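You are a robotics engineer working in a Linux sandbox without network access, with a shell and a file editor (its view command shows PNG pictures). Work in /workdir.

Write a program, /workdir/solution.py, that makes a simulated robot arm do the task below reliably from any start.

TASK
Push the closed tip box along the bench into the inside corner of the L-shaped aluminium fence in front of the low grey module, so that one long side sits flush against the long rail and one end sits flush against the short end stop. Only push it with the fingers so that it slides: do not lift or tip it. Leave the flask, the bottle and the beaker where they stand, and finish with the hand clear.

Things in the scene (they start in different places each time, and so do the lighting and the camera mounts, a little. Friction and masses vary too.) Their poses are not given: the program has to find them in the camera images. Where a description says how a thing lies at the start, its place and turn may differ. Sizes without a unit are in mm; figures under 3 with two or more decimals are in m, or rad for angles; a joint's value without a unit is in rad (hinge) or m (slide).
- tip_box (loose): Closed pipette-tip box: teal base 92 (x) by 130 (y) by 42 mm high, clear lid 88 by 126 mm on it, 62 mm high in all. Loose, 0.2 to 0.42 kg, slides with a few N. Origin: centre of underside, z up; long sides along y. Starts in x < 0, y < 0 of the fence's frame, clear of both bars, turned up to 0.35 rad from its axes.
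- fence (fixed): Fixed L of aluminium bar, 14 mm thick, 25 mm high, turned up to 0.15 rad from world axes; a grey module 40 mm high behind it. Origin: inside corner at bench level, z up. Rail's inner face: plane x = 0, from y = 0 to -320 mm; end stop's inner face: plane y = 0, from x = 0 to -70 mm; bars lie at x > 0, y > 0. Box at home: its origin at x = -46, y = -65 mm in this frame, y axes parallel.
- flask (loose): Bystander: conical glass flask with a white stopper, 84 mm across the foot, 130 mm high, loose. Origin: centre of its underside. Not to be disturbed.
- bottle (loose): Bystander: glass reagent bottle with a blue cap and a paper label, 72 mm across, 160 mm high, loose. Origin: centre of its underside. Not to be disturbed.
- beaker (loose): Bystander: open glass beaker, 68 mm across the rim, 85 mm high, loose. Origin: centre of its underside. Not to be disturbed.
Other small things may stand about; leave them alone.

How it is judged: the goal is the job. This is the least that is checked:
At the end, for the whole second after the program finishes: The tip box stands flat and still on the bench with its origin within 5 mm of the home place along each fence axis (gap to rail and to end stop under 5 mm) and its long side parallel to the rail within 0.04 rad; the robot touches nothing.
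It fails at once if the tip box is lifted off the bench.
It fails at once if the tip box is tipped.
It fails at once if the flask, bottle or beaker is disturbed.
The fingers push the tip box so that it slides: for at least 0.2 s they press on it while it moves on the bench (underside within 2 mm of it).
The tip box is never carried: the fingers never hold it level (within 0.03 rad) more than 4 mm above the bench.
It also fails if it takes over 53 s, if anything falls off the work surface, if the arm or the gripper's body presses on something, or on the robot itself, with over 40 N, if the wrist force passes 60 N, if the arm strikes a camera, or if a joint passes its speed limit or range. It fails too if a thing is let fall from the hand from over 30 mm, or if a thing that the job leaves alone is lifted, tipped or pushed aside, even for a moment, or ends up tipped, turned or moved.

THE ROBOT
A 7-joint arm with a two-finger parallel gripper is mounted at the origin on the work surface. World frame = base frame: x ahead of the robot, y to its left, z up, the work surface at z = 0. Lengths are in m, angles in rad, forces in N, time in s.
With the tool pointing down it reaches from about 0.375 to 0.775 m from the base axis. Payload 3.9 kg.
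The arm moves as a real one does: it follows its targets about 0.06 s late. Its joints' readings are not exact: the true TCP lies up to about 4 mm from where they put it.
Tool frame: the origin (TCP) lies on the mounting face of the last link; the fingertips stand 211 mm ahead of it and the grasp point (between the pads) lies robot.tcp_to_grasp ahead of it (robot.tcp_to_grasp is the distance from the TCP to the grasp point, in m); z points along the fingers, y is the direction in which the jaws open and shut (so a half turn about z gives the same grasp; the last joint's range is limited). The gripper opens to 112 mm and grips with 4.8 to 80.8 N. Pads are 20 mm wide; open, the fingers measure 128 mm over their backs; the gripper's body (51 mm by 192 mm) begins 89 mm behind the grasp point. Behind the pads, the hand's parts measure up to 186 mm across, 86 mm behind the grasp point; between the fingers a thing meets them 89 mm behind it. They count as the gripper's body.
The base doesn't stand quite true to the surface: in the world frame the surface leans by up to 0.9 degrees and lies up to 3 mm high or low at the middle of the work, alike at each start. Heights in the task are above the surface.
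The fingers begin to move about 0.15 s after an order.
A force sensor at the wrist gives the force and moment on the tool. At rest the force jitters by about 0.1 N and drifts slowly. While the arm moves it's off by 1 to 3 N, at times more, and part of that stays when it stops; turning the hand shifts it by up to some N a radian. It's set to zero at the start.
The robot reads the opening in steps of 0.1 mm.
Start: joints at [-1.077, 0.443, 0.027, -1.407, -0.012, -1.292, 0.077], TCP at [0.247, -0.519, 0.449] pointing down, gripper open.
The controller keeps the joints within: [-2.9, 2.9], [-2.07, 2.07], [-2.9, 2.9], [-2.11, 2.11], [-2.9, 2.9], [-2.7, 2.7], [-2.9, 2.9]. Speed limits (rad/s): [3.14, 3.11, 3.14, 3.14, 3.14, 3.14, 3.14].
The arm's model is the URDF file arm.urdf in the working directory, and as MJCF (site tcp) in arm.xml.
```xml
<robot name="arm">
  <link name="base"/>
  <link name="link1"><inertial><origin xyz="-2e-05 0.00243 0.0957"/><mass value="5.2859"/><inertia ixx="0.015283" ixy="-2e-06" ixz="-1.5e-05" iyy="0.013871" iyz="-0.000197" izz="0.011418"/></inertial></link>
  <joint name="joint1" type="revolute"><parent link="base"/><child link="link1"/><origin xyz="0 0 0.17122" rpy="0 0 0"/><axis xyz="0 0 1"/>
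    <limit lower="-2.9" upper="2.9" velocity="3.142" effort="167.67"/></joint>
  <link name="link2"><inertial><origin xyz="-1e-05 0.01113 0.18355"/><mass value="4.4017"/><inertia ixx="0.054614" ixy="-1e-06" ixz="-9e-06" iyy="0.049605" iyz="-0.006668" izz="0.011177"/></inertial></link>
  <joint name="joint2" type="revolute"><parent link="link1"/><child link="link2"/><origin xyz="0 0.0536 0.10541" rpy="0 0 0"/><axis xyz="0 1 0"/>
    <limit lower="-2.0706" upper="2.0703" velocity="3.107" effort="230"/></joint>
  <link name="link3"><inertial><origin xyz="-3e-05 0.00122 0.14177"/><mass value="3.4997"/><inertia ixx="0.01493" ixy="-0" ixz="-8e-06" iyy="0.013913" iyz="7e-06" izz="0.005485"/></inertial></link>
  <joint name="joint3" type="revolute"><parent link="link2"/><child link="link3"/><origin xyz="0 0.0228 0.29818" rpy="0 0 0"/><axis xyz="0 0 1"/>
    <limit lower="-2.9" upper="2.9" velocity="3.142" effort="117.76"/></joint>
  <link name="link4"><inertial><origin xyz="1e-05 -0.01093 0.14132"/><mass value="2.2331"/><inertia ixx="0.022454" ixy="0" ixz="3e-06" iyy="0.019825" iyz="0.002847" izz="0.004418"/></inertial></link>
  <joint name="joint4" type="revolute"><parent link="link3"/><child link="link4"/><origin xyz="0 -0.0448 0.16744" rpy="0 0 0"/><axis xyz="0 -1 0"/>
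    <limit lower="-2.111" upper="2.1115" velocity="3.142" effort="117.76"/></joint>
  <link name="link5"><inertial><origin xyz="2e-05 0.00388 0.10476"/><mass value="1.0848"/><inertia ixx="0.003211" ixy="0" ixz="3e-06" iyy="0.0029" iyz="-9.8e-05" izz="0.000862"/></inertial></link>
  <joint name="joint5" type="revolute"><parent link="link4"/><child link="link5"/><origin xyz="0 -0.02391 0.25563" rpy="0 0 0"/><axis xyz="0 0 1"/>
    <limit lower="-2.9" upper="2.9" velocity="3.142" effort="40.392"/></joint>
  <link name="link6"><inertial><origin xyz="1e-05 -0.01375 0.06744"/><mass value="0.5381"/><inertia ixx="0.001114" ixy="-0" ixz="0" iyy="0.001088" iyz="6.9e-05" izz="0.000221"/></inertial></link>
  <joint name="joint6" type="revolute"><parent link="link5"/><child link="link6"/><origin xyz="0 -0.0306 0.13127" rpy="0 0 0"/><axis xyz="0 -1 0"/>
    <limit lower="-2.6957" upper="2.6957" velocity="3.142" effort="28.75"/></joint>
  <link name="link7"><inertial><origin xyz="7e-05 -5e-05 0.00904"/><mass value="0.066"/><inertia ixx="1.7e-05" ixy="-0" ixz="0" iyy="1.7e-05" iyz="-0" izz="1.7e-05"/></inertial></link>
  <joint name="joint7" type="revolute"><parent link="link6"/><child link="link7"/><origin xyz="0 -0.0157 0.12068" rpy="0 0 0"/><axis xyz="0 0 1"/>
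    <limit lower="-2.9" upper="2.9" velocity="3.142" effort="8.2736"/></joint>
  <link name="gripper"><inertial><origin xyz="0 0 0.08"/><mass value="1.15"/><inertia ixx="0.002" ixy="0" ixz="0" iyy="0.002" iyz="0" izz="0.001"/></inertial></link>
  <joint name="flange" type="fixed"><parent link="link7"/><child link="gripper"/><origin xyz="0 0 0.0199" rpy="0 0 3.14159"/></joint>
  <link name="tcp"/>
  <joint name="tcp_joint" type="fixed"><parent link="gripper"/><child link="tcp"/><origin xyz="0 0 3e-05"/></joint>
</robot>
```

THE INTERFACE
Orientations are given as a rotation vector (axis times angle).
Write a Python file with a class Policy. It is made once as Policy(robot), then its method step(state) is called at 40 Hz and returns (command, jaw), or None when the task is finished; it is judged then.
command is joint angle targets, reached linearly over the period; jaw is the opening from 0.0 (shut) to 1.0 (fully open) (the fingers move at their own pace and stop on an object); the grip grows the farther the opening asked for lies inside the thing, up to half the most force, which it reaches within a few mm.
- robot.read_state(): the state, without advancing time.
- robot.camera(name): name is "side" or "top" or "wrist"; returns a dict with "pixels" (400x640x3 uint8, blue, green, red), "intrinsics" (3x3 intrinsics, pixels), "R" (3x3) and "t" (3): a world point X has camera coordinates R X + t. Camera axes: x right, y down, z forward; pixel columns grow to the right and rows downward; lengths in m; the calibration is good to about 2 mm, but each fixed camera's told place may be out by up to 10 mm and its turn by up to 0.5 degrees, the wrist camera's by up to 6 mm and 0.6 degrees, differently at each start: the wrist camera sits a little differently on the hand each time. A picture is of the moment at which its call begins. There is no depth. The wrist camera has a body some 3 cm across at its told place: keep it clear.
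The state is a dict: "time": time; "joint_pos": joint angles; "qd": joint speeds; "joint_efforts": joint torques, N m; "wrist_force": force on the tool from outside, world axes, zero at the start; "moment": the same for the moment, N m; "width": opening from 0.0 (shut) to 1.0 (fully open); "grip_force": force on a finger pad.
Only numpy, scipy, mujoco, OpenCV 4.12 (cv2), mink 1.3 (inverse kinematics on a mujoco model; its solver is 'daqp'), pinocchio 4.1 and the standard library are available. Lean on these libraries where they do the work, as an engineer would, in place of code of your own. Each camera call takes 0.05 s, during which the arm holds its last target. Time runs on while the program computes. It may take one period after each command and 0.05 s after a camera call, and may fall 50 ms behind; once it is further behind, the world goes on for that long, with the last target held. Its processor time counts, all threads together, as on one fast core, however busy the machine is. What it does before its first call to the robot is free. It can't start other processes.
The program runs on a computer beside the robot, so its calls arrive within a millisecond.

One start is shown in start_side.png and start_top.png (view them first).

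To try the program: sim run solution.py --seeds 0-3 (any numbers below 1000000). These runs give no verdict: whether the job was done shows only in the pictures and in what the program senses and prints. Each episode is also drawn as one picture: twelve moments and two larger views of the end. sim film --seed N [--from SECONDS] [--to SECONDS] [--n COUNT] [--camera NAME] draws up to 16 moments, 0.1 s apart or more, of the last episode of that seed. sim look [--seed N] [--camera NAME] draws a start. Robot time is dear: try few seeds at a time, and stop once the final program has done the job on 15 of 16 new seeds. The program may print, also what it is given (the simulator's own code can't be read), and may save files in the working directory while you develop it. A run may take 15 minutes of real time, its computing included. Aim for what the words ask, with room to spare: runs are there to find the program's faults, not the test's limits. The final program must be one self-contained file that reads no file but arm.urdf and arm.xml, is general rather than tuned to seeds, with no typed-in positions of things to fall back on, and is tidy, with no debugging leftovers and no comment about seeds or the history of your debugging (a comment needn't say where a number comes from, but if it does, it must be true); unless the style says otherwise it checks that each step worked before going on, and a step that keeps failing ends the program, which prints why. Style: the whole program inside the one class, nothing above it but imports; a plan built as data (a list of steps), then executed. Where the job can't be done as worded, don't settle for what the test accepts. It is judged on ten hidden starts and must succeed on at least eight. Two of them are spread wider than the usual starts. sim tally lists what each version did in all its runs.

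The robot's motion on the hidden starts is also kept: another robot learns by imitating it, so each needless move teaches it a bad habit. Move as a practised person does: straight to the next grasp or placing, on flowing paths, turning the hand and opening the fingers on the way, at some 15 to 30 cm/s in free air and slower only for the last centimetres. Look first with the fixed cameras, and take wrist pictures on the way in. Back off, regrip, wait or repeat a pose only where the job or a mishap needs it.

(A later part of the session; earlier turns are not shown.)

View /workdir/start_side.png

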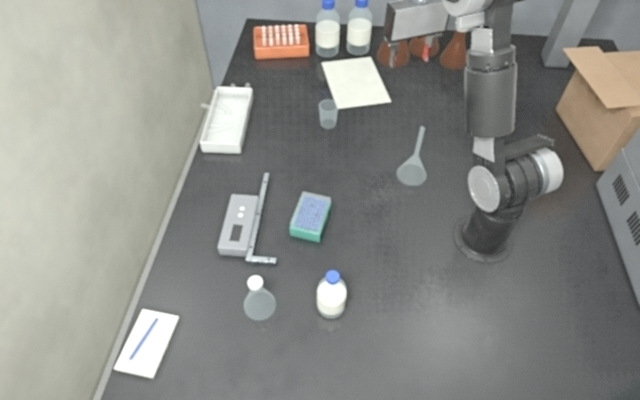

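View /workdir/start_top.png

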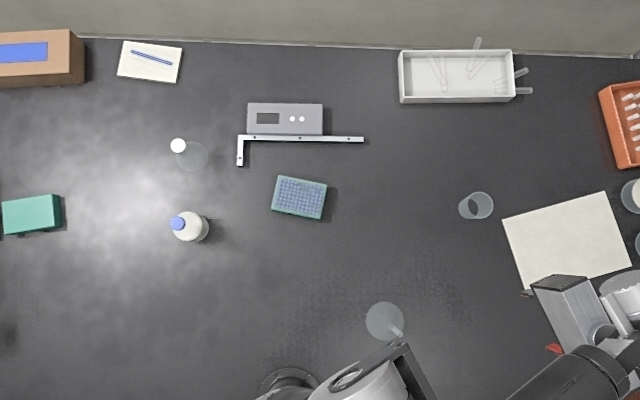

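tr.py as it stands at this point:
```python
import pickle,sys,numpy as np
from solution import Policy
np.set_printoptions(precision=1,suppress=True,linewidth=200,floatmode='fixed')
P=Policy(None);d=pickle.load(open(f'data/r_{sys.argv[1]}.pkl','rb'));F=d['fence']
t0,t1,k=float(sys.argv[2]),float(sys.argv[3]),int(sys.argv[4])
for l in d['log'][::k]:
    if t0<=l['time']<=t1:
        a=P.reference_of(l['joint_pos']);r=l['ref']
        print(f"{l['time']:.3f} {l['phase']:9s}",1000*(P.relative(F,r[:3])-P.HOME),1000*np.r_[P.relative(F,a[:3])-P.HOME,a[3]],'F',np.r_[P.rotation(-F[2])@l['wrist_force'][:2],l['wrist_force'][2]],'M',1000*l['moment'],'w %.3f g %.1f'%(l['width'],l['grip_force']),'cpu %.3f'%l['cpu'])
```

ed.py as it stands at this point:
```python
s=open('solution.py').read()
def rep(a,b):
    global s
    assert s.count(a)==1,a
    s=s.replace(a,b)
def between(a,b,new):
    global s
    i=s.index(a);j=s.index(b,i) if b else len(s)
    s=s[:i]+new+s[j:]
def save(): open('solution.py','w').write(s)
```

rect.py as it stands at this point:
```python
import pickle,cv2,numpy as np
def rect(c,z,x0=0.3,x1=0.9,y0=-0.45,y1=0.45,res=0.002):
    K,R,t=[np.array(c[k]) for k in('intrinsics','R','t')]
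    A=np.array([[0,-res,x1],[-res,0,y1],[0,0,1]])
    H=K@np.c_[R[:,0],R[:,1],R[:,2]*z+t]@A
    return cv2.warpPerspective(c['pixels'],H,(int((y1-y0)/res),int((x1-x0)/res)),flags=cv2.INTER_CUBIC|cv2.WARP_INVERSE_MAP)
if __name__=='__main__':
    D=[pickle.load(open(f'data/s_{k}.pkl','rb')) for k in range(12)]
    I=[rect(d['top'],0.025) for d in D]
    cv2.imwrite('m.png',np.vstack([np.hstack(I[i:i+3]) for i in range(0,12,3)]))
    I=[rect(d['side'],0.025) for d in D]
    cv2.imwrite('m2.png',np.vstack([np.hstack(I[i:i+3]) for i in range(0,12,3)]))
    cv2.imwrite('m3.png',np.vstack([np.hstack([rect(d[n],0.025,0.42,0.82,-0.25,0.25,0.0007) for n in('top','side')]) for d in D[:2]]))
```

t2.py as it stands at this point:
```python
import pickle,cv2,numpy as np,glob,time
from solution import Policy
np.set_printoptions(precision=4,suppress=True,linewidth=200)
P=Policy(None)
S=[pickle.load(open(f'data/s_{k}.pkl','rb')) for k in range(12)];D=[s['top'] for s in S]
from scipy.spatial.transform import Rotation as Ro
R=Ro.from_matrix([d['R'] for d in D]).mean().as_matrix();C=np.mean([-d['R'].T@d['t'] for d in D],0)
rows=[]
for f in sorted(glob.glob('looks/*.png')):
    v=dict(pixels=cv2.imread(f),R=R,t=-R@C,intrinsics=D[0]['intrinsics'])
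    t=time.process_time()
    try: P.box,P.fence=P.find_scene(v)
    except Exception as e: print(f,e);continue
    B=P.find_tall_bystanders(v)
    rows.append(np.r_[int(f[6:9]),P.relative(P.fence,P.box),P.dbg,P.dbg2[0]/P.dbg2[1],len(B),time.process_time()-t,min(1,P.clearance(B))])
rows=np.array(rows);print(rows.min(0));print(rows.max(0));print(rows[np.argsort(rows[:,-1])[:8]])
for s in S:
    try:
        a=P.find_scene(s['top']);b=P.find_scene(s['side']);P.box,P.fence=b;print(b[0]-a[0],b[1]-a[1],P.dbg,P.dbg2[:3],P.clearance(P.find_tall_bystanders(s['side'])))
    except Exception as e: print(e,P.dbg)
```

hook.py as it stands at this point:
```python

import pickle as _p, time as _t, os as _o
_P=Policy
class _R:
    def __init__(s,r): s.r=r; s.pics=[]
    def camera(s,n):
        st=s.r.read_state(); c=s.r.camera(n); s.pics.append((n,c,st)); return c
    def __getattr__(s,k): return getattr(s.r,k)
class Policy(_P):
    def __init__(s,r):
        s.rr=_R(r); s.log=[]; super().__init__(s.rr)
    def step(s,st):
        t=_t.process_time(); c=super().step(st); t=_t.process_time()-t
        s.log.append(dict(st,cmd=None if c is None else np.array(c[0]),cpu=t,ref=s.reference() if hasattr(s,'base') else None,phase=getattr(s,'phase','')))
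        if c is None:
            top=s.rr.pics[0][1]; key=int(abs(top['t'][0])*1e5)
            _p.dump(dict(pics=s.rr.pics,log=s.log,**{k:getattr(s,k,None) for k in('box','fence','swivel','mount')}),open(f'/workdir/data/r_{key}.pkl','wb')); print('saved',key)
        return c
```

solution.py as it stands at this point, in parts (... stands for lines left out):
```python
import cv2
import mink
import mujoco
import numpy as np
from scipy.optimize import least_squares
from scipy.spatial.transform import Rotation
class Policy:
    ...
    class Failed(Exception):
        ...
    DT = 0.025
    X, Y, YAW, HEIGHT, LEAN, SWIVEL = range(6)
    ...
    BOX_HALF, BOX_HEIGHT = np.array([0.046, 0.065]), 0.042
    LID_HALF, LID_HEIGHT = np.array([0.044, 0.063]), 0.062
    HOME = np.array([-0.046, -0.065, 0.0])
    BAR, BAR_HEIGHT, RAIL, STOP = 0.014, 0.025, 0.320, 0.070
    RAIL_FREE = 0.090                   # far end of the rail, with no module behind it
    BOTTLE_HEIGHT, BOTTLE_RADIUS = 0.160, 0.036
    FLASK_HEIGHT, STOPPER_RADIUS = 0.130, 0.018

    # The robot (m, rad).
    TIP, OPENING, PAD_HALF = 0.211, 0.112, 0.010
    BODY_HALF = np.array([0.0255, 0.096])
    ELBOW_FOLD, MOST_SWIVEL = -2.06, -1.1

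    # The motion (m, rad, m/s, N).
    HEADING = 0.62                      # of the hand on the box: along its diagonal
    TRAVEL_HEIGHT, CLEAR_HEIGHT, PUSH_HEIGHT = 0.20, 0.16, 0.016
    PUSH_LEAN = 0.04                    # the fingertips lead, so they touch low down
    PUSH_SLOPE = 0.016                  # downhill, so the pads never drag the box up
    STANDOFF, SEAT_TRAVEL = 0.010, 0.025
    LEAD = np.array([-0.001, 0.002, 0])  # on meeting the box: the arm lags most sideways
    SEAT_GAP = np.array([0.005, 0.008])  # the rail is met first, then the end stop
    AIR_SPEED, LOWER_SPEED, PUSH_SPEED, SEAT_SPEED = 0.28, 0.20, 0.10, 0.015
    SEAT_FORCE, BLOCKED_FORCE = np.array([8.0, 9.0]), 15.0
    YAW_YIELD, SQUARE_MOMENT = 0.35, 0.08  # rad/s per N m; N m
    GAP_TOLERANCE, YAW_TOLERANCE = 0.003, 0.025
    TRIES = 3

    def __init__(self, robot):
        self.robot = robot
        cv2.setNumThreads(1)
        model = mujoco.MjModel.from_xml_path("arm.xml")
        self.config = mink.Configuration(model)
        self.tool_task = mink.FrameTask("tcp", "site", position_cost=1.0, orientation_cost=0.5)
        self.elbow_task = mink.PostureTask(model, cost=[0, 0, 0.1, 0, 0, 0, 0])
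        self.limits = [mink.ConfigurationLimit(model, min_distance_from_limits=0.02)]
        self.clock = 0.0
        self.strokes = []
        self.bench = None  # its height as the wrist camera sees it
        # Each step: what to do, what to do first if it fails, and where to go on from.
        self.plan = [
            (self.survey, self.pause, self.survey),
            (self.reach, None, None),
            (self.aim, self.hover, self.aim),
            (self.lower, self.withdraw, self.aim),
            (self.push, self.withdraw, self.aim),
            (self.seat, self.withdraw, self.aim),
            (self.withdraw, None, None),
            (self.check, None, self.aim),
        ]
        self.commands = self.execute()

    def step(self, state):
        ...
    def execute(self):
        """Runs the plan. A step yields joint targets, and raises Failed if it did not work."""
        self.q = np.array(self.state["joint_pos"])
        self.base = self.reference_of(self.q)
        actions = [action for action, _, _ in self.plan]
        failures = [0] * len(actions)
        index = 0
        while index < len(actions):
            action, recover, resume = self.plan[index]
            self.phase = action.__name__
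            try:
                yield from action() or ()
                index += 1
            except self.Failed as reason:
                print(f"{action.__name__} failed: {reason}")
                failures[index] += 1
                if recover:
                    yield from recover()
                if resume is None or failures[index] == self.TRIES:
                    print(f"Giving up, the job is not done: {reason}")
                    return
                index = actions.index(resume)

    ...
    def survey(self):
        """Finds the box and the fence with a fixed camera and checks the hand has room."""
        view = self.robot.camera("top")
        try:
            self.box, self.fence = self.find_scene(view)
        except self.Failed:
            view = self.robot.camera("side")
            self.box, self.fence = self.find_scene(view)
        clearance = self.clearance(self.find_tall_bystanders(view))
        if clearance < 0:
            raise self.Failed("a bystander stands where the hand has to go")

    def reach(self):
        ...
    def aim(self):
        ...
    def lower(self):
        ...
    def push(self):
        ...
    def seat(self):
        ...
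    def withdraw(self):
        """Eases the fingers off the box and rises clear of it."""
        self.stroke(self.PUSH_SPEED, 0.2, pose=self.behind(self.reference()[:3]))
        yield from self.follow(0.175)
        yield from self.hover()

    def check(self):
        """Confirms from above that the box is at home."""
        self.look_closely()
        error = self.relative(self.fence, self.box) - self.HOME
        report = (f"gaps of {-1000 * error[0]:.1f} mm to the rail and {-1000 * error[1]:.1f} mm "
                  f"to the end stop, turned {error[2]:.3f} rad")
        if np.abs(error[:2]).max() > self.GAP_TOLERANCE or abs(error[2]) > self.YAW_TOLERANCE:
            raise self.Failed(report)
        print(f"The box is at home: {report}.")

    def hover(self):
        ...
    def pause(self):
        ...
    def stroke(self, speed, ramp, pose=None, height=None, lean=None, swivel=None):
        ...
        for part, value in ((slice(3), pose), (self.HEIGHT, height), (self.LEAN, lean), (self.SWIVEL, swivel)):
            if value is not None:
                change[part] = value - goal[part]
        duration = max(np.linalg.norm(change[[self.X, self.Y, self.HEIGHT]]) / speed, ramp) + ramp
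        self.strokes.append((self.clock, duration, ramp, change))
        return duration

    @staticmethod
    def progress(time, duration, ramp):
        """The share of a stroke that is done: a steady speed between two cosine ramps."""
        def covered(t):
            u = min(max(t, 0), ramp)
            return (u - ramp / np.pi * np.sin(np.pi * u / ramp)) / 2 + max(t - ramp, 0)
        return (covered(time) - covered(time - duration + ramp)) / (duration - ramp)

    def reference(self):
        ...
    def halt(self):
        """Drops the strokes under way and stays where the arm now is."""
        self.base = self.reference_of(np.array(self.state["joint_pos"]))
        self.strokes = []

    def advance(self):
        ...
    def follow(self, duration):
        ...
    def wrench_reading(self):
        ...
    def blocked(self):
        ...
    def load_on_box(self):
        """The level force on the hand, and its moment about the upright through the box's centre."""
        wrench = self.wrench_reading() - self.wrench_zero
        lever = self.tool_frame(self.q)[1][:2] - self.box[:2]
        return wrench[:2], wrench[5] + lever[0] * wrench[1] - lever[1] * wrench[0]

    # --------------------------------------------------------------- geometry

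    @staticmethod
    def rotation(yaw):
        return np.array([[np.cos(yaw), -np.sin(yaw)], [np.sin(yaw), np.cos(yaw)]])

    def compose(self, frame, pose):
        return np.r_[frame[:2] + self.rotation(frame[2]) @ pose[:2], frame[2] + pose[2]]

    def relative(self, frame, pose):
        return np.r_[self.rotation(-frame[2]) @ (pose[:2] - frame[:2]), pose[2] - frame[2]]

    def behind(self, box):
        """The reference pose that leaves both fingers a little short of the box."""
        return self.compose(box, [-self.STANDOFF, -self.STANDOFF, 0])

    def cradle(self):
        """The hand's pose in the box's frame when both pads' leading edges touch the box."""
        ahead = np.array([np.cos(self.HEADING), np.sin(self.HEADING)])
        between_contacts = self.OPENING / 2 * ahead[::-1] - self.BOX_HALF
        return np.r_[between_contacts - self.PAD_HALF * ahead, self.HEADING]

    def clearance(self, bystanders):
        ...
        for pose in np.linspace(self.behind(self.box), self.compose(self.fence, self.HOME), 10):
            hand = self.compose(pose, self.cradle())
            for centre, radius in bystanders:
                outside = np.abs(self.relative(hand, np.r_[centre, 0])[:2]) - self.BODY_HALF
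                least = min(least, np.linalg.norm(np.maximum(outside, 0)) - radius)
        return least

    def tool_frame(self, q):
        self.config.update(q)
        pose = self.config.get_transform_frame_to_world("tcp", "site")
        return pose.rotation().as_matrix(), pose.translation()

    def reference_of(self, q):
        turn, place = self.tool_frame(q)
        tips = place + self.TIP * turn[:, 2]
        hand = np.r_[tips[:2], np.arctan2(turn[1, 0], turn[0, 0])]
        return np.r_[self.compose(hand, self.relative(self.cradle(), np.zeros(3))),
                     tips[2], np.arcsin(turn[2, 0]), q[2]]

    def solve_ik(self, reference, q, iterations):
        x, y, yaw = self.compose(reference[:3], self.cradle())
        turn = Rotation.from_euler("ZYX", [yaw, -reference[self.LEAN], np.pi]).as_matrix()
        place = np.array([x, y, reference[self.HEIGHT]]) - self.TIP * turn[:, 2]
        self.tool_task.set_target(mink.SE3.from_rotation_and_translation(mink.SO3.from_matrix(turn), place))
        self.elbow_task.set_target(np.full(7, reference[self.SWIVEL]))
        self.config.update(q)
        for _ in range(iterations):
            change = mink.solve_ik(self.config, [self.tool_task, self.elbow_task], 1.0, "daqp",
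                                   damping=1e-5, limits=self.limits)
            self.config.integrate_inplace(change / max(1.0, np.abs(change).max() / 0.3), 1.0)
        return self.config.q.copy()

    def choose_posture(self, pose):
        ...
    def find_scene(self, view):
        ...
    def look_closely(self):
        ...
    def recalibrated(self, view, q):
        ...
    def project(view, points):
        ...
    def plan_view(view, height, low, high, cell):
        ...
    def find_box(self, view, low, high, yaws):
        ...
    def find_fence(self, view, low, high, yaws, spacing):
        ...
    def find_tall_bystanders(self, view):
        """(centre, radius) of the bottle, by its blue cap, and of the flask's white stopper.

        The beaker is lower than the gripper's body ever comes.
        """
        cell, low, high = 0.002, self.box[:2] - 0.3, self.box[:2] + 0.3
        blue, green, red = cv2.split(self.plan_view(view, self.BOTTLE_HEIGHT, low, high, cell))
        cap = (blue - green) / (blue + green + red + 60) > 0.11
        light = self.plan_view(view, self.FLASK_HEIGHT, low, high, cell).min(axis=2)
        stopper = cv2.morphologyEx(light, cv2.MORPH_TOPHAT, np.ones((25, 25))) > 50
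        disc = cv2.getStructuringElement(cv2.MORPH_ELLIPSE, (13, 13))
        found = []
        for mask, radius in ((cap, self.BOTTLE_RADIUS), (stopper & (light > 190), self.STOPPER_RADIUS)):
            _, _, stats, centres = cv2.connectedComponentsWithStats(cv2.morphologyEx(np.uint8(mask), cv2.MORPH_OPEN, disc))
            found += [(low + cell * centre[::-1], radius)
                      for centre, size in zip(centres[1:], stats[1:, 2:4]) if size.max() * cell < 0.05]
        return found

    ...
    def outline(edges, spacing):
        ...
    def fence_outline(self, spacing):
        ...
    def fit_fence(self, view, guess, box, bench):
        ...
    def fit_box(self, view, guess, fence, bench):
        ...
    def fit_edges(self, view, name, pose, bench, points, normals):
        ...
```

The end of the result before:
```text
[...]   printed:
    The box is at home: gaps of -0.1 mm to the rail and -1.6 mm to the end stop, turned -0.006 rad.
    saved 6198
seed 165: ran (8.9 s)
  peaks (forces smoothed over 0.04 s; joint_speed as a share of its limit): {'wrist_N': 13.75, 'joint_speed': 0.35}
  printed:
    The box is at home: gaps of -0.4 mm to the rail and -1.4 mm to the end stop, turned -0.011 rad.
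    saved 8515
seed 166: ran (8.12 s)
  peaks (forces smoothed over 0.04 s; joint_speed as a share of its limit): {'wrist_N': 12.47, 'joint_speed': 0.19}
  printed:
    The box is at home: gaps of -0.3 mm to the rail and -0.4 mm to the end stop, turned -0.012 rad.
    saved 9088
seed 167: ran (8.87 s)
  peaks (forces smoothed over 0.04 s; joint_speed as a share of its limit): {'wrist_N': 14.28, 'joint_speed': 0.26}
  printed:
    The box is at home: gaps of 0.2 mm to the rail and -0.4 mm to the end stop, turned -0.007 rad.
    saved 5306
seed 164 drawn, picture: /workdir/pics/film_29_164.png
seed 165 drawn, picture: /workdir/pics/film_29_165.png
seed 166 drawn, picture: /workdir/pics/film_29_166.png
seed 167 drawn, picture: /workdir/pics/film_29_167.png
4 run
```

```bash
cd /workdir; sim film --seed 160 --from 2.4 --to 5.4 --n 12 --camera top; python tr.py 8362 2.9 4.8 3 | cut -c1-140; python - <<'E'
import pickle,numpy as np
np.set_printoptions(precision=2,suppress=True,linewidth=200)
for k in (8515,5306):
    d=pickle.load(open(f'data/r_{k}.pkl','rb'))
    for l in d['log'][::16]: print(round(l['time'],2),l['phase'],l['joint_pos'],l['qd'])
E
```

View /workdir/pics/film_25_160.png

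```text
picture: /workdir/pics/part_0_160.png
2.950 lower     [-115.6 -126.7 -351.0] [-115.7 -127.1 -350.7   38.7] F [-2.3 -0.6 -0.3] M [-19.8  89.9  13.6] w 0.999 g 0.0 cpu 0.001
3.025 push      [-115.5 -126.6 -351.0] [-116.0 -127.0 -350.7   27.9] F [-1.5 -0.1 -1.5] M [-27.4  86.4  11.1] w 0.999 g 0.0 cpu 0.000
3.100 push      [-114.5 -125.9 -351.0] [-116.1 -126.9 -351.3   20.7] F [-1.5 -0.4 -1.0] M [-27.8  93.3  18.8] w 0.999 g 0.0 cpu 0.000
3.175 push      [-111.7 -124.2 -351.0] [-115.4 -126.2 -350.0   16.9] F [-1.6 -1.3 -0.5] M [-66.7  69.8  19.1] w 0.999 g 0.0 cpu 0.000
3.250 push      [-108.1 -121.8 -351.0] [-114.8 -123.7 -350.2   15.1] F [-2.9 -0.9 -0.4] M [-14.3 199.4  19.7] w 0.999 g 0.0 cpu 0.000
3.325 push      [-104.7 -119.5 -351.0] [-110.6 -121.1 -350.5   15.1] F [-1.5 -0.9 -0.6] M [-20.7 118.4  22.7] w 0.999 g 0.0 cpu 0.000
3.400 push      [-102.2 -117.4 -351.0] [-104.9 -119.2 -350.5   15.7] F [-2.0 -2.0 -0.8] M [-232.1   73.2  -27.4] w 0.999 g 0.4 cpu 0.000
3.475 push      [-100.0 -115.1 -350.8] [-101.9 -117.1 -350.8   15.9] F [-2.6 -1.5 -0.3] M [-168.6  221.5   36.3] w 0.999 g 0.5 cpu 0.001
3.550 push      [ -97.0 -111.6 -348.7] [-100.0 -114.9 -351.9   15.9] F [-2.4 -1.3  0.6] M [-193.9  208.3   -1.8] w 0.999 g 0.4 cpu 0.001
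3.625 push      [ -92.9 -107.0 -342.4] [ -97.2 -111.7 -351.1   15.9] F [-3.1 -0.5  0.6] M [-236.7  236.8    0.9] w 0.999 g 0.4 cpu 0.000
3.700 push      [ -88.2 -101.6 -330.2] [ -93.1 -107.1 -345.3   15.8] F [-3.1 -0.4  0.0] M [-233.2  219.1   -0.5] w 0.999 g 0.4 cpu 0.001
3.775 push      [ -83.2  -96.0 -311.3] [ -88.2 -101.6 -333.1   15.7] F [-2.5 -1.4 -0.1] M [-206.1  191.6    2.5] w 0.999 g 0.4 cpu 0.000
3.850 push      [ -78.3  -90.4 -286.1] [ -83.1  -95.9 -315.6   15.6] F [-2.5 -1.3  0.1] M [-235.3  178.1  -10.9] w 0.999 g 0.5 cpu 0.000
3.925 push      [ -73.3  -84.7 -256.0] [ -78.1  -90.3 -288.7   15.5] F [-3.8 -1.9  0.8] M [-202.6  171.9   -1.9] w 0.999 g 0.6 cpu 0.001
4.000 push      [ -68.4  -79.1 -222.9] [ -73.2  -84.7 -257.7   15.3] F [-2.9 -0.5  1.2] M [-208.7  189.5   -0.9] w 0.999 g 0.6 cpu 0.000
4.075 push      [ -63.4  -73.5 -189.2] [ -68.3  -79.2 -223.9   15.2] F [-3.1 -1.0  2.1] M [-211.5  186.6    4.4] w 0.999 g 0.6 cpu 0.001
4.150 push      [ -58.4  -67.8 -155.6] [ -63.5  -73.8 -189.5   15.1] F [-3.6 -1.8  1.7] M [-222.9  183.2    6.2] w 0.999 g 0.6 cpu 0.000
4.225 push      [ -53.5  -62.2 -121.9] [ -58.6  -68.4 -155.1   15.0] F [-3.4 -1.0  1.0] M [-221.9  188.2    8.9] w 0.999 g 0.6 cpu 0.002
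4.300 push      [-48.5 -56.6 -89.1] [ -53.6  -62.9 -120.9   14.8] F [-4.5 -1.7  1.8] M [-217.7  183.3    2.7] w 0.999 g 0.6 cpu 0.000
4.375 push      [-43.6 -50.9 -59.6] [-48.7 -57.4 -87.6  14.7] F [-3.9 -1.6  1.1] M [-215.5  186.4   12.1] w 0.999 g 0.6 cpu 0.002
4.450 push      [-38.6 -45.3 -35.3] [-43.8 -51.9 -57.8  14.6] F [-3.3 -2.3  0.9] M [-217.6  179.0   21.5] w 0.999 g 0.6 cpu 0.000
4.525 push      [-33.7 -39.7 -17.5] [-38.7 -46.2 -34.2  14.5] F [-4.1 -2.1  1.5] M [-207.1  177.4   29.0] w 0.999 g 0.6 cpu 0.001
4.600 push      [-28.7 -34.0  -6.3] [-33.8 -40.4 -17.1  14.3] F [-2.7 -1.9  2.0] M [-225.8  179.7   27.0] w 0.999 g 0.7 cpu 0.000
4.675 push      [-23.8 -28.4  -0.7] [-28.8 -34.6  -4.6  14.2] F [-2.8 -2.2  0.9] M [-234.4  178.7   26.2] w 0.999 g 0.7 cpu 0.000
4.750 push      [-18.9 -22.9   0.9] [-23.9 -28.8   1.5  14.1] F [-3.6 -1.5  0.7] M [-230.4  188.4   34.1] w 0.999 g 0.7 cpu 0.000
0.0 reach [-1.08  0.44  0.03 -1.41 -0.01 -1.29  0.08] [-0.  0. -0.  0. -0. -0.  0.]
0.45 reach [-1.05  0.43  0.03 -1.43 -0.01 -1.28 -0.01] [ 0.25 -0.08 -0.   -0.16 -0.    0.1  -0.69]
0.85 reach [-0.9   0.41  0.02 -1.49 -0.01 -1.23 -0.41] [ 0.43 -0.   -0.02 -0.07  0.03  0.09 -1.09]
1.25 reach [-0.72  0.43  0.02 -1.48  0.01 -1.22 -0.84] [ 0.44  0.14 -0.02  0.15  0.05 -0.   -1.08]
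1.65 reach [-0.55  0.51  0.01 -1.38  0.03 -1.24 -1.28] [ 0.43  0.27 -0.02  0.37  0.05 -0.13 -1.06]
2.1 lower [-0.44  0.6   0.   -1.28  0.04 -1.27 -1.54] [ 0.05  0.1  -0.03  0.    0.01  0.14 -0.14]
2.5 lower [-0.43  0.66  0.   -1.35  0.04 -1.12 -1.54] [ 0.01  0.2  -0.   -0.22  0.01  0.41 -0.  ]
2.9 lower [-0.43  0.75  0.   -1.42  0.05 -0.96 -1.55] [-0.    0.22 -0.   -0.11  0.01  0.32 -0.02]
3.3 push [-0.41  0.79 -0.   -1.45  0.05 -0.91 -1.54] [ 0.1  -0.    0.   -0.07  0.01  0.03  0.09]
3.7 push [-0.38  0.78 -0.   -1.46  0.05 -0.9  -1.49] [ 0.15 -0.02  0.   -0.01  0.    0.02  0.25]
4.1 push [-0.31  0.78 -0.   -1.47  0.05 -0.89 -1.32] [ 0.16 -0.01  0.   -0.04 -0.    0.04  0.55]
4.5 push [-0.25  0.77 -0.   -1.47  0.05 -0.88 -1.1 ] [ 0.16 -0.   -0.   -0.    0.    0.02  0.49]
4.9 push [-0.18  0.78 -0.   -1.46  0.05 -0.87 -0.98] [ 0.15  0.04  0.    0.1  -0.02  0.    0.16]
5.3 seat [-0.15  0.79 -0.   -1.44  0.04 -0.89 -0.94] [ 0.03  0.02 -0.    0.03 -0.   -0.02  0.04]
5.7 seat [-0.14  0.8  -0.   -1.43  0.04 -0.89 -0.92] [ 0.03  0.01  0.    0.01 -0.    0.    0.1 ]
6.1 seat [-0.13  0.8  -0.   -1.43  0.04 -0.9  -0.9 ] [ 0.02  0.   -0.01 -0.   -0.   -0.    0.01]
6.5 withdraw [-0.12  0.8  -0.   -1.43  0.04 -0.9  -0.9 ] [ 0.  0. -0. -0. -0.  0.  0.]
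6.9 withdraw [-0.13  0.78 -0.   -1.45  0.04 -0.89 -0.92] [-0.05 -0.21 -0.    0.   -0.   -0.22 -0.01]
7.3 withdraw [-0.14  0.66 -0.   -1.37  0.04 -1.09 -0.91] [-0.   -0.26 -0.    0.3  -0.   -0.55  0.02]
0.0 reach [-1.08  0.44  0.03 -1.41 -0.01 -1.29  0.08] [-0.  0. -0.  0.  0. -0.  0.]
0.45 reach [-1.04  0.42  0.01 -1.46 -0.01 -1.27  0.02] [ 0.29 -0.22 -0.14 -0.38  0.06  0.17 -0.46]
0.85 reach [-0.85  0.3  -0.07 -1.65  0.02 -1.19 -0.23] [ 0.59 -0.28 -0.22 -0.45  0.06  0.19 -0.63]
1.25 reach [-0.59  0.21 -0.16 -1.8   0.04 -1.13 -0.46] [ 0.72 -0.18 -0.22 -0.29  0.04  0.12 -0.49]
1.65 reach [-0.28  0.16 -0.25 -1.88  0.06 -1.09 -0.63] [ 0.82 -0.05 -0.22 -0.13  0.05  0.08 -0.4 ]
2.05 reach [ 0.05  0.16 -0.34 -1.9   0.09 -1.06 -0.79] [ 0.81  0.11 -0.22  0.    0.12  0.05 -0.43]
2.5 lower [ 0.26  0.22 -0.4  -1.88  0.14 -1.03 -0.92] [ 0.06  0.12 -0.04  0.    0.08  0.19 -0.14]
2.9 lower [ 0.27  0.33 -0.4  -1.96  0.21 -0.86 -0.98] [-0.    0.35  0.   -0.22  0.27  0.52 -0.25]
3.3 lower [ 0.26  0.49 -0.4  -2.02  0.35 -0.66 -1.12] [-0.04  0.41  0.   -0.09  0.42  0.4  -0.4 ]
3.7 push [ 0.25  0.56 -0.4  -2.04  0.43 -0.6  -1.18] [ 0.1   0.02 -0.    0.02 -0.   -0.    0.14]
4.1 push [ 0.3   0.58 -0.4  -2.    0.43 -0.61 -1.12] [ 0.15  0.09  0.    0.16  0.   -0.07  0.26]
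4.5 push [ 0.36  0.61 -0.4  -1.93  0.43 -0.64 -0.96] [ 0.15  0.09 -0.    0.17 -0.   -0.07  0.47]
4.9 push [ 0.41  0.65 -0.4  -1.86  0.43 -0.67 -0.79] [ 0.12  0.1   0.    0.2  -0.01 -0.09  0.35]
5.3 push [ 0.45  0.7  -0.4  -1.78  0.42 -0.71 -0.7 ] [ 0.06  0.09  0.    0.17 -0.01 -0.08  0.11]
5.7 seat [ 0.46  0.71 -0.4  -1.75  0.42 -0.73 -0.68] [ 0.01  0.02 -0.    0.05 -0.   -0.03  0.03]
6.1 seat [ 0.47  0.72 -0.4  -1.74  0.41 -0.74 -0.67] [ 0.02  0.01 -0.    0.01 -0.   -0.01  0.03]
6.5 withdraw [ 0.48  0.72 -0.4  -1.73  0.41 -0.74 -0.66] [-0.  0.  0.  0. -0. -0.  0.]
6.9 withdraw [ 0.47  0.69 -0.4  -1.76  0.39 -0.74 -0.66] [-0.   -0.33 -0.   -0.   -0.3  -0.29  0.24]
7.3 withdraw [ 0.47  0.51 -0.4  -1.69  0.26 -0.95 -0.55] [ 0.01 -0.35  0.    0.27 -0.24 -0.55  0.21]
```

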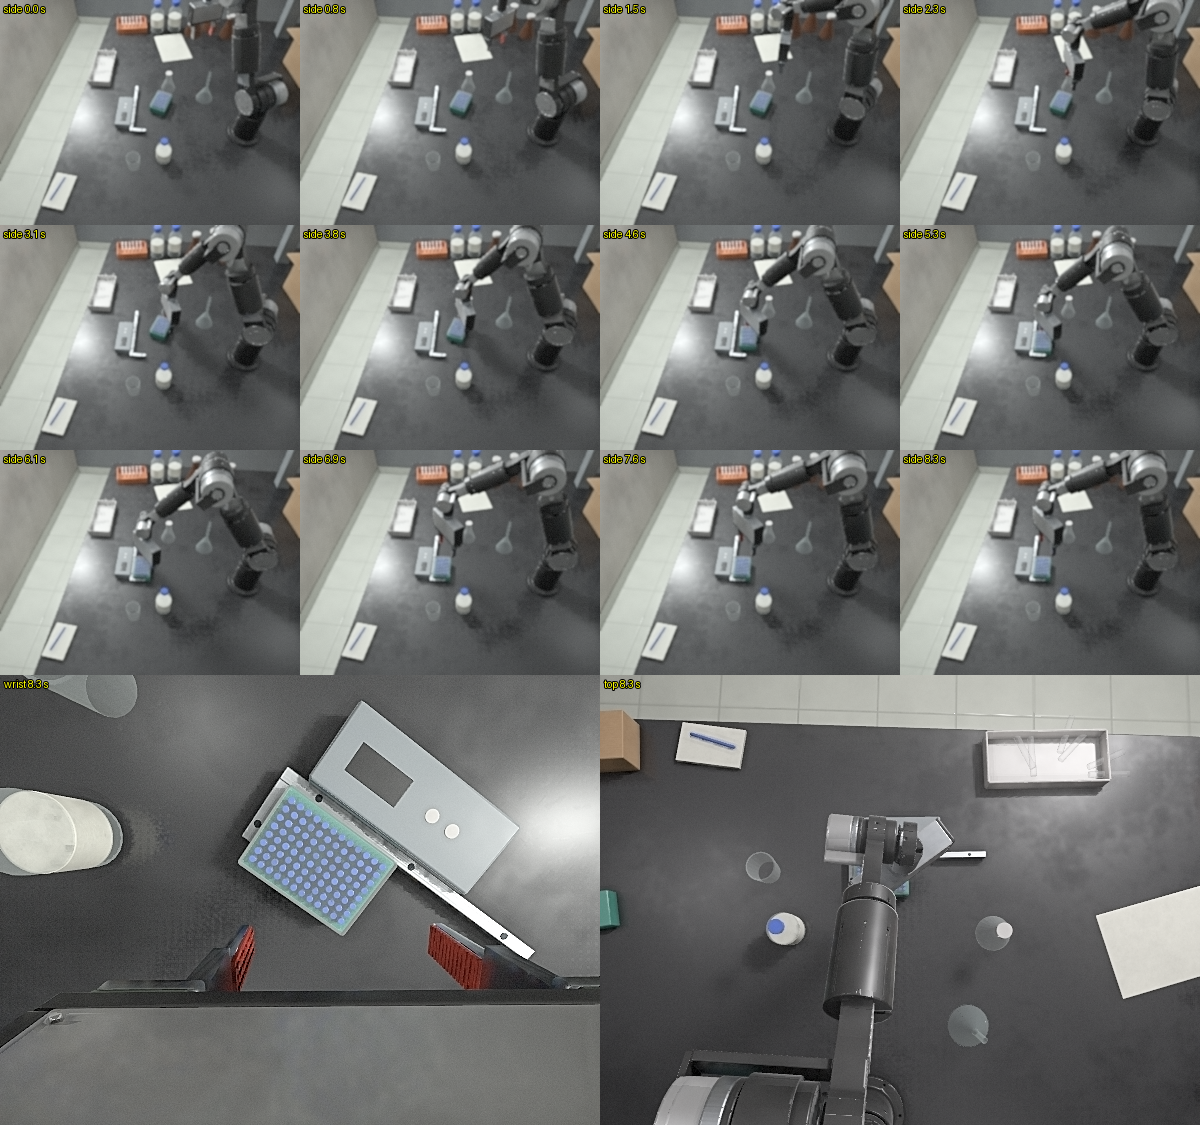

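```bash
cd /workdir; sim film --seed 160 --from 0 --to 8.2 --n 2 --camera top; python - <<'E'
import pickle,numpy as np,cv2
from solution import Policy
P=Policy(None);d=pickle.load(open('data/r_8362.pkl','rb'));v=d['pics'][0][1]
P.box,P.fence=P.find_scene(v);B=P.find_tall_bystanders(v);print(P.box,B,[P.relative(P.box,np.r_[c,0]) for c,r in B],P.clearance(B))
cv2.imwrite('m.png',cv2.resize(v['pixels'][100:320,240:520],None,fx=4,fy=4,interpolation=cv2.INTER_CUBIC))
E
```

View /workdir/m.png

```text
picture: /workdir/pics/part_1_160.png
[ 0.452 -0.152 -0.3  ] [(array([ 0.41828708, -0.29875598]), 0.018)] [array([ 0.01116218, -0.15016419,  0.3       ])] 0.005304311592254949
```

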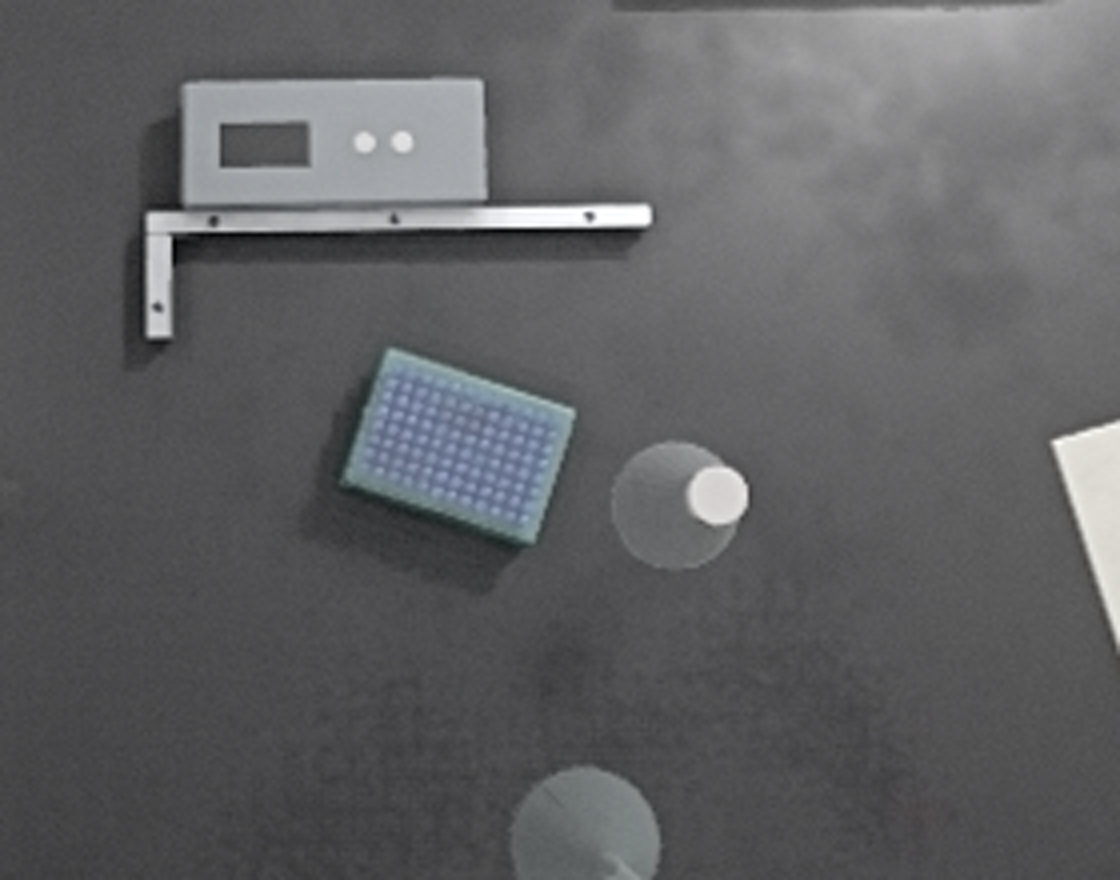

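```bash
cd /workdir; export OMP_NUM_THREADS=1 OPENBLAS_NUM_THREADS=1
python - <<'E'
from ed import *
rep("""    HEADING = 0.62                      # of the hand on the box: along its diagonal
""","""    HEADINGS = (0.62, 0.46, 0.72, 0.32)  # of the hand on the box, best first: along its diagonal
    ROOM = 0.020                        # wanted between the gripper's body and a bystander
""")
rep("        self.strokes = []\n        self.bench","        self.strokes = []\n        self.heading = self.HEADINGS[0]\n        self.bench")
between('        clearance = self.clearance(self.find','    def reach','''        bystanders = self.find_tall_bystanders(view)
        heading = max(self.HEADINGS, key=lambda heading: min(self.clearance(heading, bystanders), self.ROOM))
        if self.clearance(heading, bystanders) < 0:
            raise self.Failed("a bystander stands where the hand has to go")
        self.heading = heading
        self.base = self.reference_of(self.q)

''')
rep("with a fixed camera and checks the hand has room.","with a fixed camera, and a heading that leaves the hand room.")
between("    def cradle","    def tool_frame",'''    def cradle(self, heading):
        """The hand's pose in the box's frame when both pads' leading edges touch the box."""
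        ahead = np.array([np.cos(heading), np.sin(heading)])
        between_contacts = self.OPENING / 2 * ahead[::-1] - self.BOX_HALF
        return np.r_[between_contacts - self.PAD_HALF * ahead, heading]

    def clearance(self, heading, bystanders):
        """The least gap, along the push, between the gripper's body and the (centre, radius) bystanders."""
        body_on_box = self.compose(self.cradle(heading), [-self.PUSH_LEAN * self.BODY_HEIGHT, 0, 0])
        least = np.inf
        for pose in np.linspace(self.behind(self.box), self.compose(self.fence, self.HOME), 10):
            body = self.compose(pose, body_on_box)
            for centre, radius in bystanders:
                outside = np.abs(self.relative(body, np.r_[centre, 0])[:2]) - self.BODY_HALF
                least = min(least, np.linalg.norm(np.maximum(outside, 0)) - radius)
        return least

''')
rep("self.relative(self.cradle(), np","self.relative(self.cradle(self.heading), np")
rep("reference[:3], self.cradle())","reference[:3], self.cradle(self.heading))")
rep("    BODY_HALF = np.array([0.0255, 0.096])\n","    BODY_HALF, BODY_HEIGHT = np.array([0.0255, 0.096]), 0.100  # it begins so far above the fingertips\n")
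rep("self.stroke(self.PUSH_SPEED, 0.2, pose=self.behind(self.reference()[:3]))\n        yield from self.follow(0.175)","self.stroke(self.PUSH_SPEED, 0.22, pose=self.compose(self.reference()[:3], self.RELEASE))\n        yield from self.follow(0.2)")
rep("    SEAT_GAP = np","    RELEASE = np.array([-0.009, -0.014, 0])\n    SEAT_GAP = np")
rep("GAP_TOLERANCE, YAW_TOLERANCE = 0.003, 0.025","GAP_TOLERANCE, YAW_TOLERANCE = 0.0025, 0.025")
rep("if np.abs(error[:2]).max() > self.GAP_TOLERANCE or abs","if error[:2].min() < -self.GAP_TOLERANCE or error[:2].max() > 2 * self.GAP_TOLERANCE or abs")
rep("np.ones((25, 25))) > 50","np.ones((25, 25))) > 40")
rep("(light > 190)","(light > 160)")
save()
E
cat > t4.py <<'E'
import pickle,cv2,numpy as np,glob
from solution import Policy
np.set_printoptions(precision=3,suppress=True,linewidth=200)
P=Policy(None)
D=[pickle.load(open(f'data/s_{k}.pkl','rb'))['top'] for k in range(12)]
from scipy.spatial.transform import Rotation as Ro
R=Ro.from_matrix([d['R'] for d in D]).mean().as_matrix();C=np.mean([-d['R'].T@d['t'] for d in D],0)
I=[]
for f in sorted(glob.glob('looks/*.png')):
    v=dict(pixels=cv2.imread(f),R=R,t=-R@C,intrinsics=D[0]['intrinsics'])
    box,P.fence=P.find_scene(v);P.box=box;B=P.find_tall_bystanders(v)
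    c=np.array([P.clearance(h,B) for h in P.HEADINGS])
    if c[0]<0.045:print(f,c)
    im=v['pixels'].copy()
    for y in(-.25,.25):
        P.box=np.array([.5,y,0])
        for c,r in P.find_tall_bystanders(v):
            u=P.project(v,np.r_[c,.16 if r>.02 else .13]);cv2.circle(im,tuple(np.int32(u)),14,(0,0,255) if r>.02 else (0,255,0),2)
    I.append(cv2.resize(im[90:290,120:540],None,fx=.45,fy=.45,interpolation=cv2.INTER_AREA))
cv2.imwrite('m2.png',np.vstack([np.hstack(I[i:i+10]) for i in range(0,100,10)]))
P.box=np.array([.5,0,0]);P.fence=np.array([.655,.17,0])
for a in range(90,330,15):
    c=P.box[:2]+0.15*np.array([np.cos(np.radians(a)),np.sin(np.radians(a))]);print(a,1000*np.array([P.clearance(h,[(c,.036)]) for h in P.HEADINGS]))
E
python t4.py
cat solution.py hook.py > dev.py; sed 's/HEADINGS = (0.62, 0.46, 0.72, 0.32)/HEADINGS = (0.32,)/' dev.py > dev32.py; sed 's/HEADINGS = (0.62, 0.46, 0.72, 0.32)/HEADINGS = (0.72,)/' dev.py > dev72.py
sim run dev.py --seeds 160; sim run dev32.py --seeds 164-165; sim run dev72.py --seeds 8
```

View /workdir/m2.png

```text
looks/125.png [0.044 0.049 0.042 0.053]
looks/141.png [0.042 0.047 0.04  0.052]
looks/157.png [0.044 0.049 0.042 0.054]
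looks/160.png [0.01  0.022 0.004 0.028]
looks/194.png [0.044 0.047 0.042 0.052]
90 [-24.028 -33.812 -15.064 -36.   ]
105 [ -0.225 -10.845   7.872 -19.416]
120 [14.039  2.999 22.195 -5.067]
135 [18.233  7.627 26.762 -0.53 ]
150 [12.34   1.584 21.201 -6.053]
165 [-0.043  0.063  5.618  6.515]
180 [10.414 19.987  4.169 23.579]
195 [28.788 32.642 22.994 30.939]
210 [37.613 35.275 35.583 28.095]
225 [36.262 27.707 38.146 15.24 ]
240 [24.829 10.453 30.509 -6.751]
255 [  4.092 -13.754  13.191 -15.338]
270 [-16.505  -6.009 -12.174   1.726]
285 [-1.835  6.646 -9.629 14.651]
300 [ 8.195 18.446  2.96  29.007]
315 [12.839 23.036  7.299 33.514]
seed 160: ran (8.45 s)
  peaks (forces smoothed over 0.04 s; joint_speed as a share of its limit): {'wrist_N': 12.1, 'joint_speed': 0.22}
  printed:
    The box is at home: gaps of 0.2 mm to the rail and -0.4 mm to the end stop, turned -0.007 rad.
    saved 8362
seed 160 drawn, picture: /workdir/pics/film_30_160.png
1 run
seed 164: ran (8.22 s)
  peaks (forces smoothed over 0.04 s; joint_speed as a share of its limit): {'wrist_N': 12.61, 'joint_speed': 0.27}
  printed:
    The box is at home: gaps of 0.3 mm to the rail and -1.2 mm to the end stop, turned -0.002 rad.
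    saved 6198
seed 165: ran (9.02 s)
  peaks (forces smoothed over 0.04 s; joint_speed as a share of its limit): {'wrist_N': 13.58, 'joint_speed': 0.28}
  printed:
    The box is at home: gaps of -0.3 mm to the rail and -1.0 mm to the end stop, turned -0.009 rad.
    saved 8515
seed 164 drawn, picture: /workdir/pics/film_32_164.png
seed 165 drawn, picture: /workdir/pics/film_32_165.png
2 run
seed 8: ran (9.2 s)
  peaks (forces smoothed over 0.04 s; joint_speed as a share of its limit): {'wrist_N': 13.36, 'joint_speed': 0.19}
  printed:
    The box is at home: gaps of -1.0 mm to the rail and -1.0 mm to the end stop, turned -0.013 rad.
    saved 9249
seed 8 drawn, picture: /workdir/pics/film_33_8.png
1 run
```

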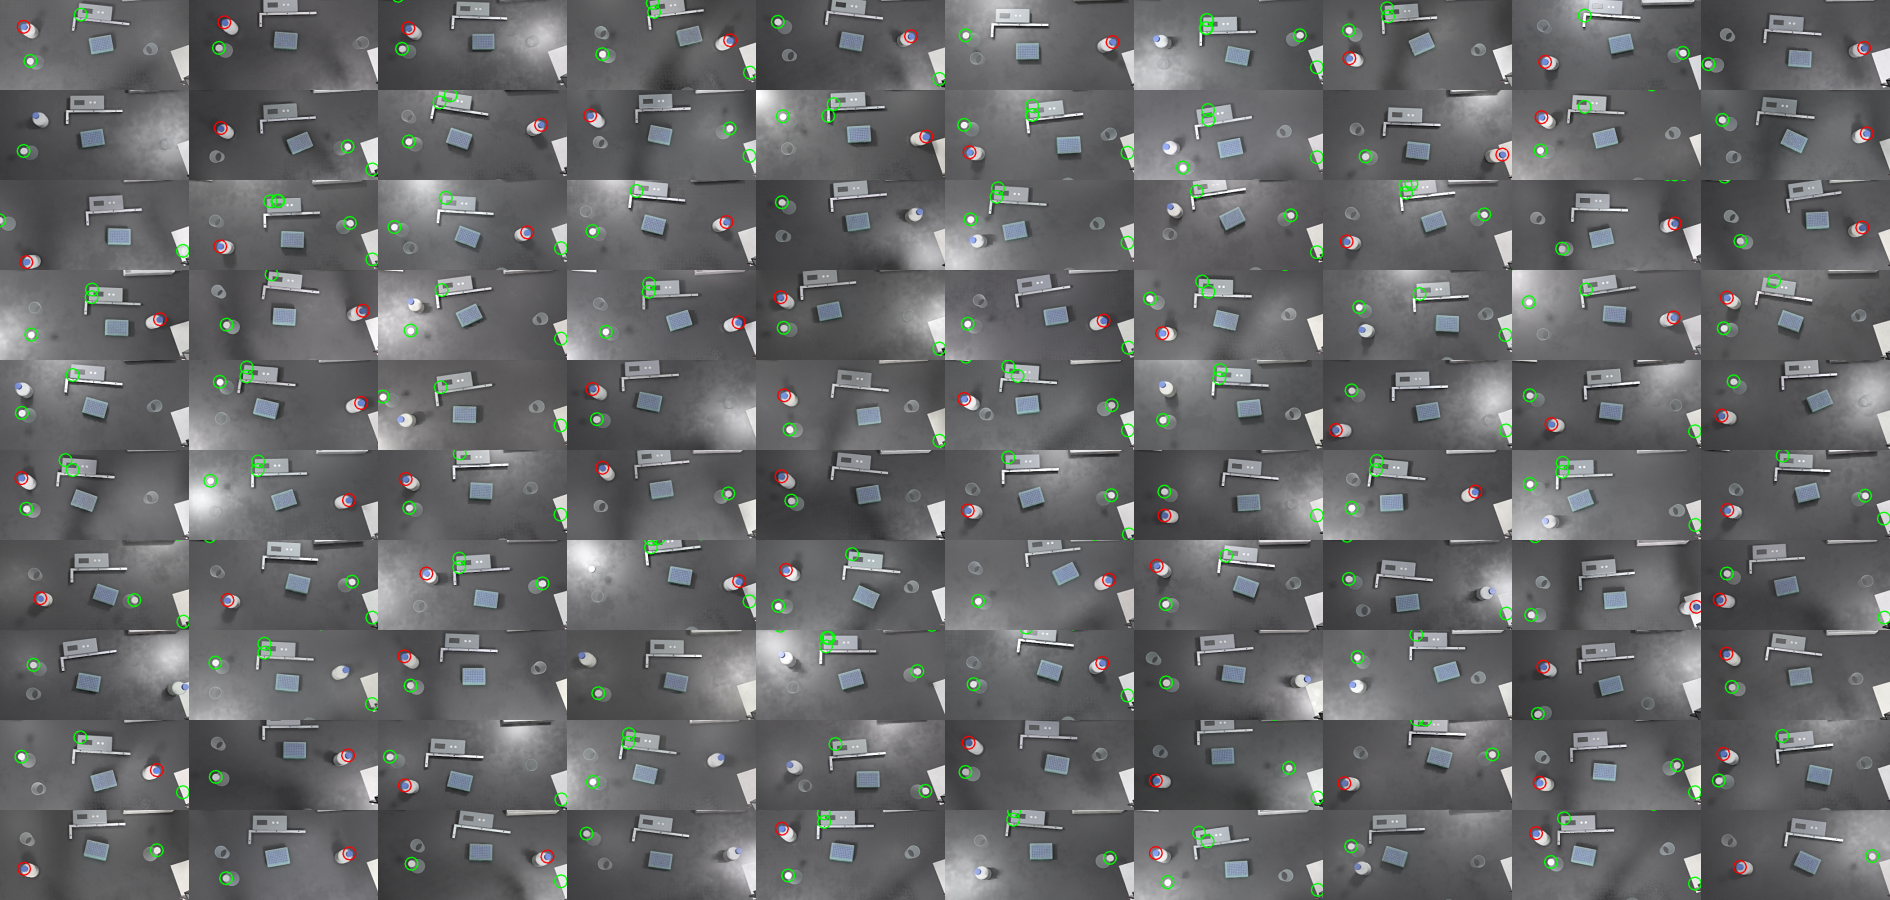

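```bash
cd /workdir; export OMP_NUM_THREADS=1 OPENBLAS_NUM_THREADS=1
python - <<'E'
from ed import *
between("        cell, low, high = 0.002, self.box","    @staticmethod\n    def outline",'''        cell, low, high = 0.002, self.box[:2] - 0.35, self.box[:2] + 0.35
        blue, green, red = cv2.split(self.plan_view(view, self.BOTTLE_HEIGHT, low, high, cell))
        blueness = (blue - green) / (blue + green + red + 60)
        cap = blueness > np.median(blueness) + 0.06
        light = self.plan_view(view, self.FLASK_HEIGHT, low, high, cell).min(axis=2)
        stopper = (cv2.morphologyEx(light, cv2.MORPH_TOPHAT, np.ones((25, 25))) > 40) & (light > 160)
        disc = cv2.getStructuringElement(cv2.MORPH_ELLIPSE, (13, 13))
        found = []
        for mask, height, radius in ((cap, self.BOTTLE_HEIGHT, self.BOTTLE_RADIUS),
                                     (stopper, self.FLASK_HEIGHT, self.STOPPER_RADIUS)):
            blobs = cv2.morphologyEx(np.uint8(mask), cv2.MORPH_OPEN, disc)
            _, _, stats, centres = cv2.connectedComponentsWithStats(blobs)
            for centre, size in zip(low + cell * centres[1:, ::-1], cell * stats[1:, 2:4]):
                if size.max() < 0.055 and not self.on_box_or_fence(view, np.r_[centre, height]):
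                    found.append((centre, radius))
        return found

    def on_box_or_fence(self, view, point):
        """Whether the line of sight through a point ends on the box, the bars or the module."""
        camera = -view["R"].T @ view["t"]
        spot = camera + (point - camera) * (camera[2] - self.BAR_HEIGHT) / (camera[2] - point[2])
        x, y, _ = self.relative(self.fence, spot)
        return (np.all(np.abs(self.relative(self.box, spot)[:2]) < self.BOX_HALF)
                or (x > -0.01 and -self.RAIL < y < 0.025)
                or (x > -self.STOP - 0.01 and -0.01 < y < 0.025))

''')
import re,ed
ed.s=re.sub(r"\n *self\.dbg2? = .*","",ed.s)
rep("            self.phase = action.__name__\n","")
save()
E
sed -i "s/phase=getattr(s,'phase','')/phase=(s.commands.gi_frame.f_locals['action'].__name__ if s.commands.gi_frame else 'end')/" hook.py
sed -i 's/for y in(-.25,.25):/for y in(0,):/; /P.box=np.array(\[.5,y,0\])/d; /^for a in range/,$d' t4.py; python t4.py
```

View /workdir/m2.png

```text
looks/160.png [0.01  0.022 0.004 0.028]
```

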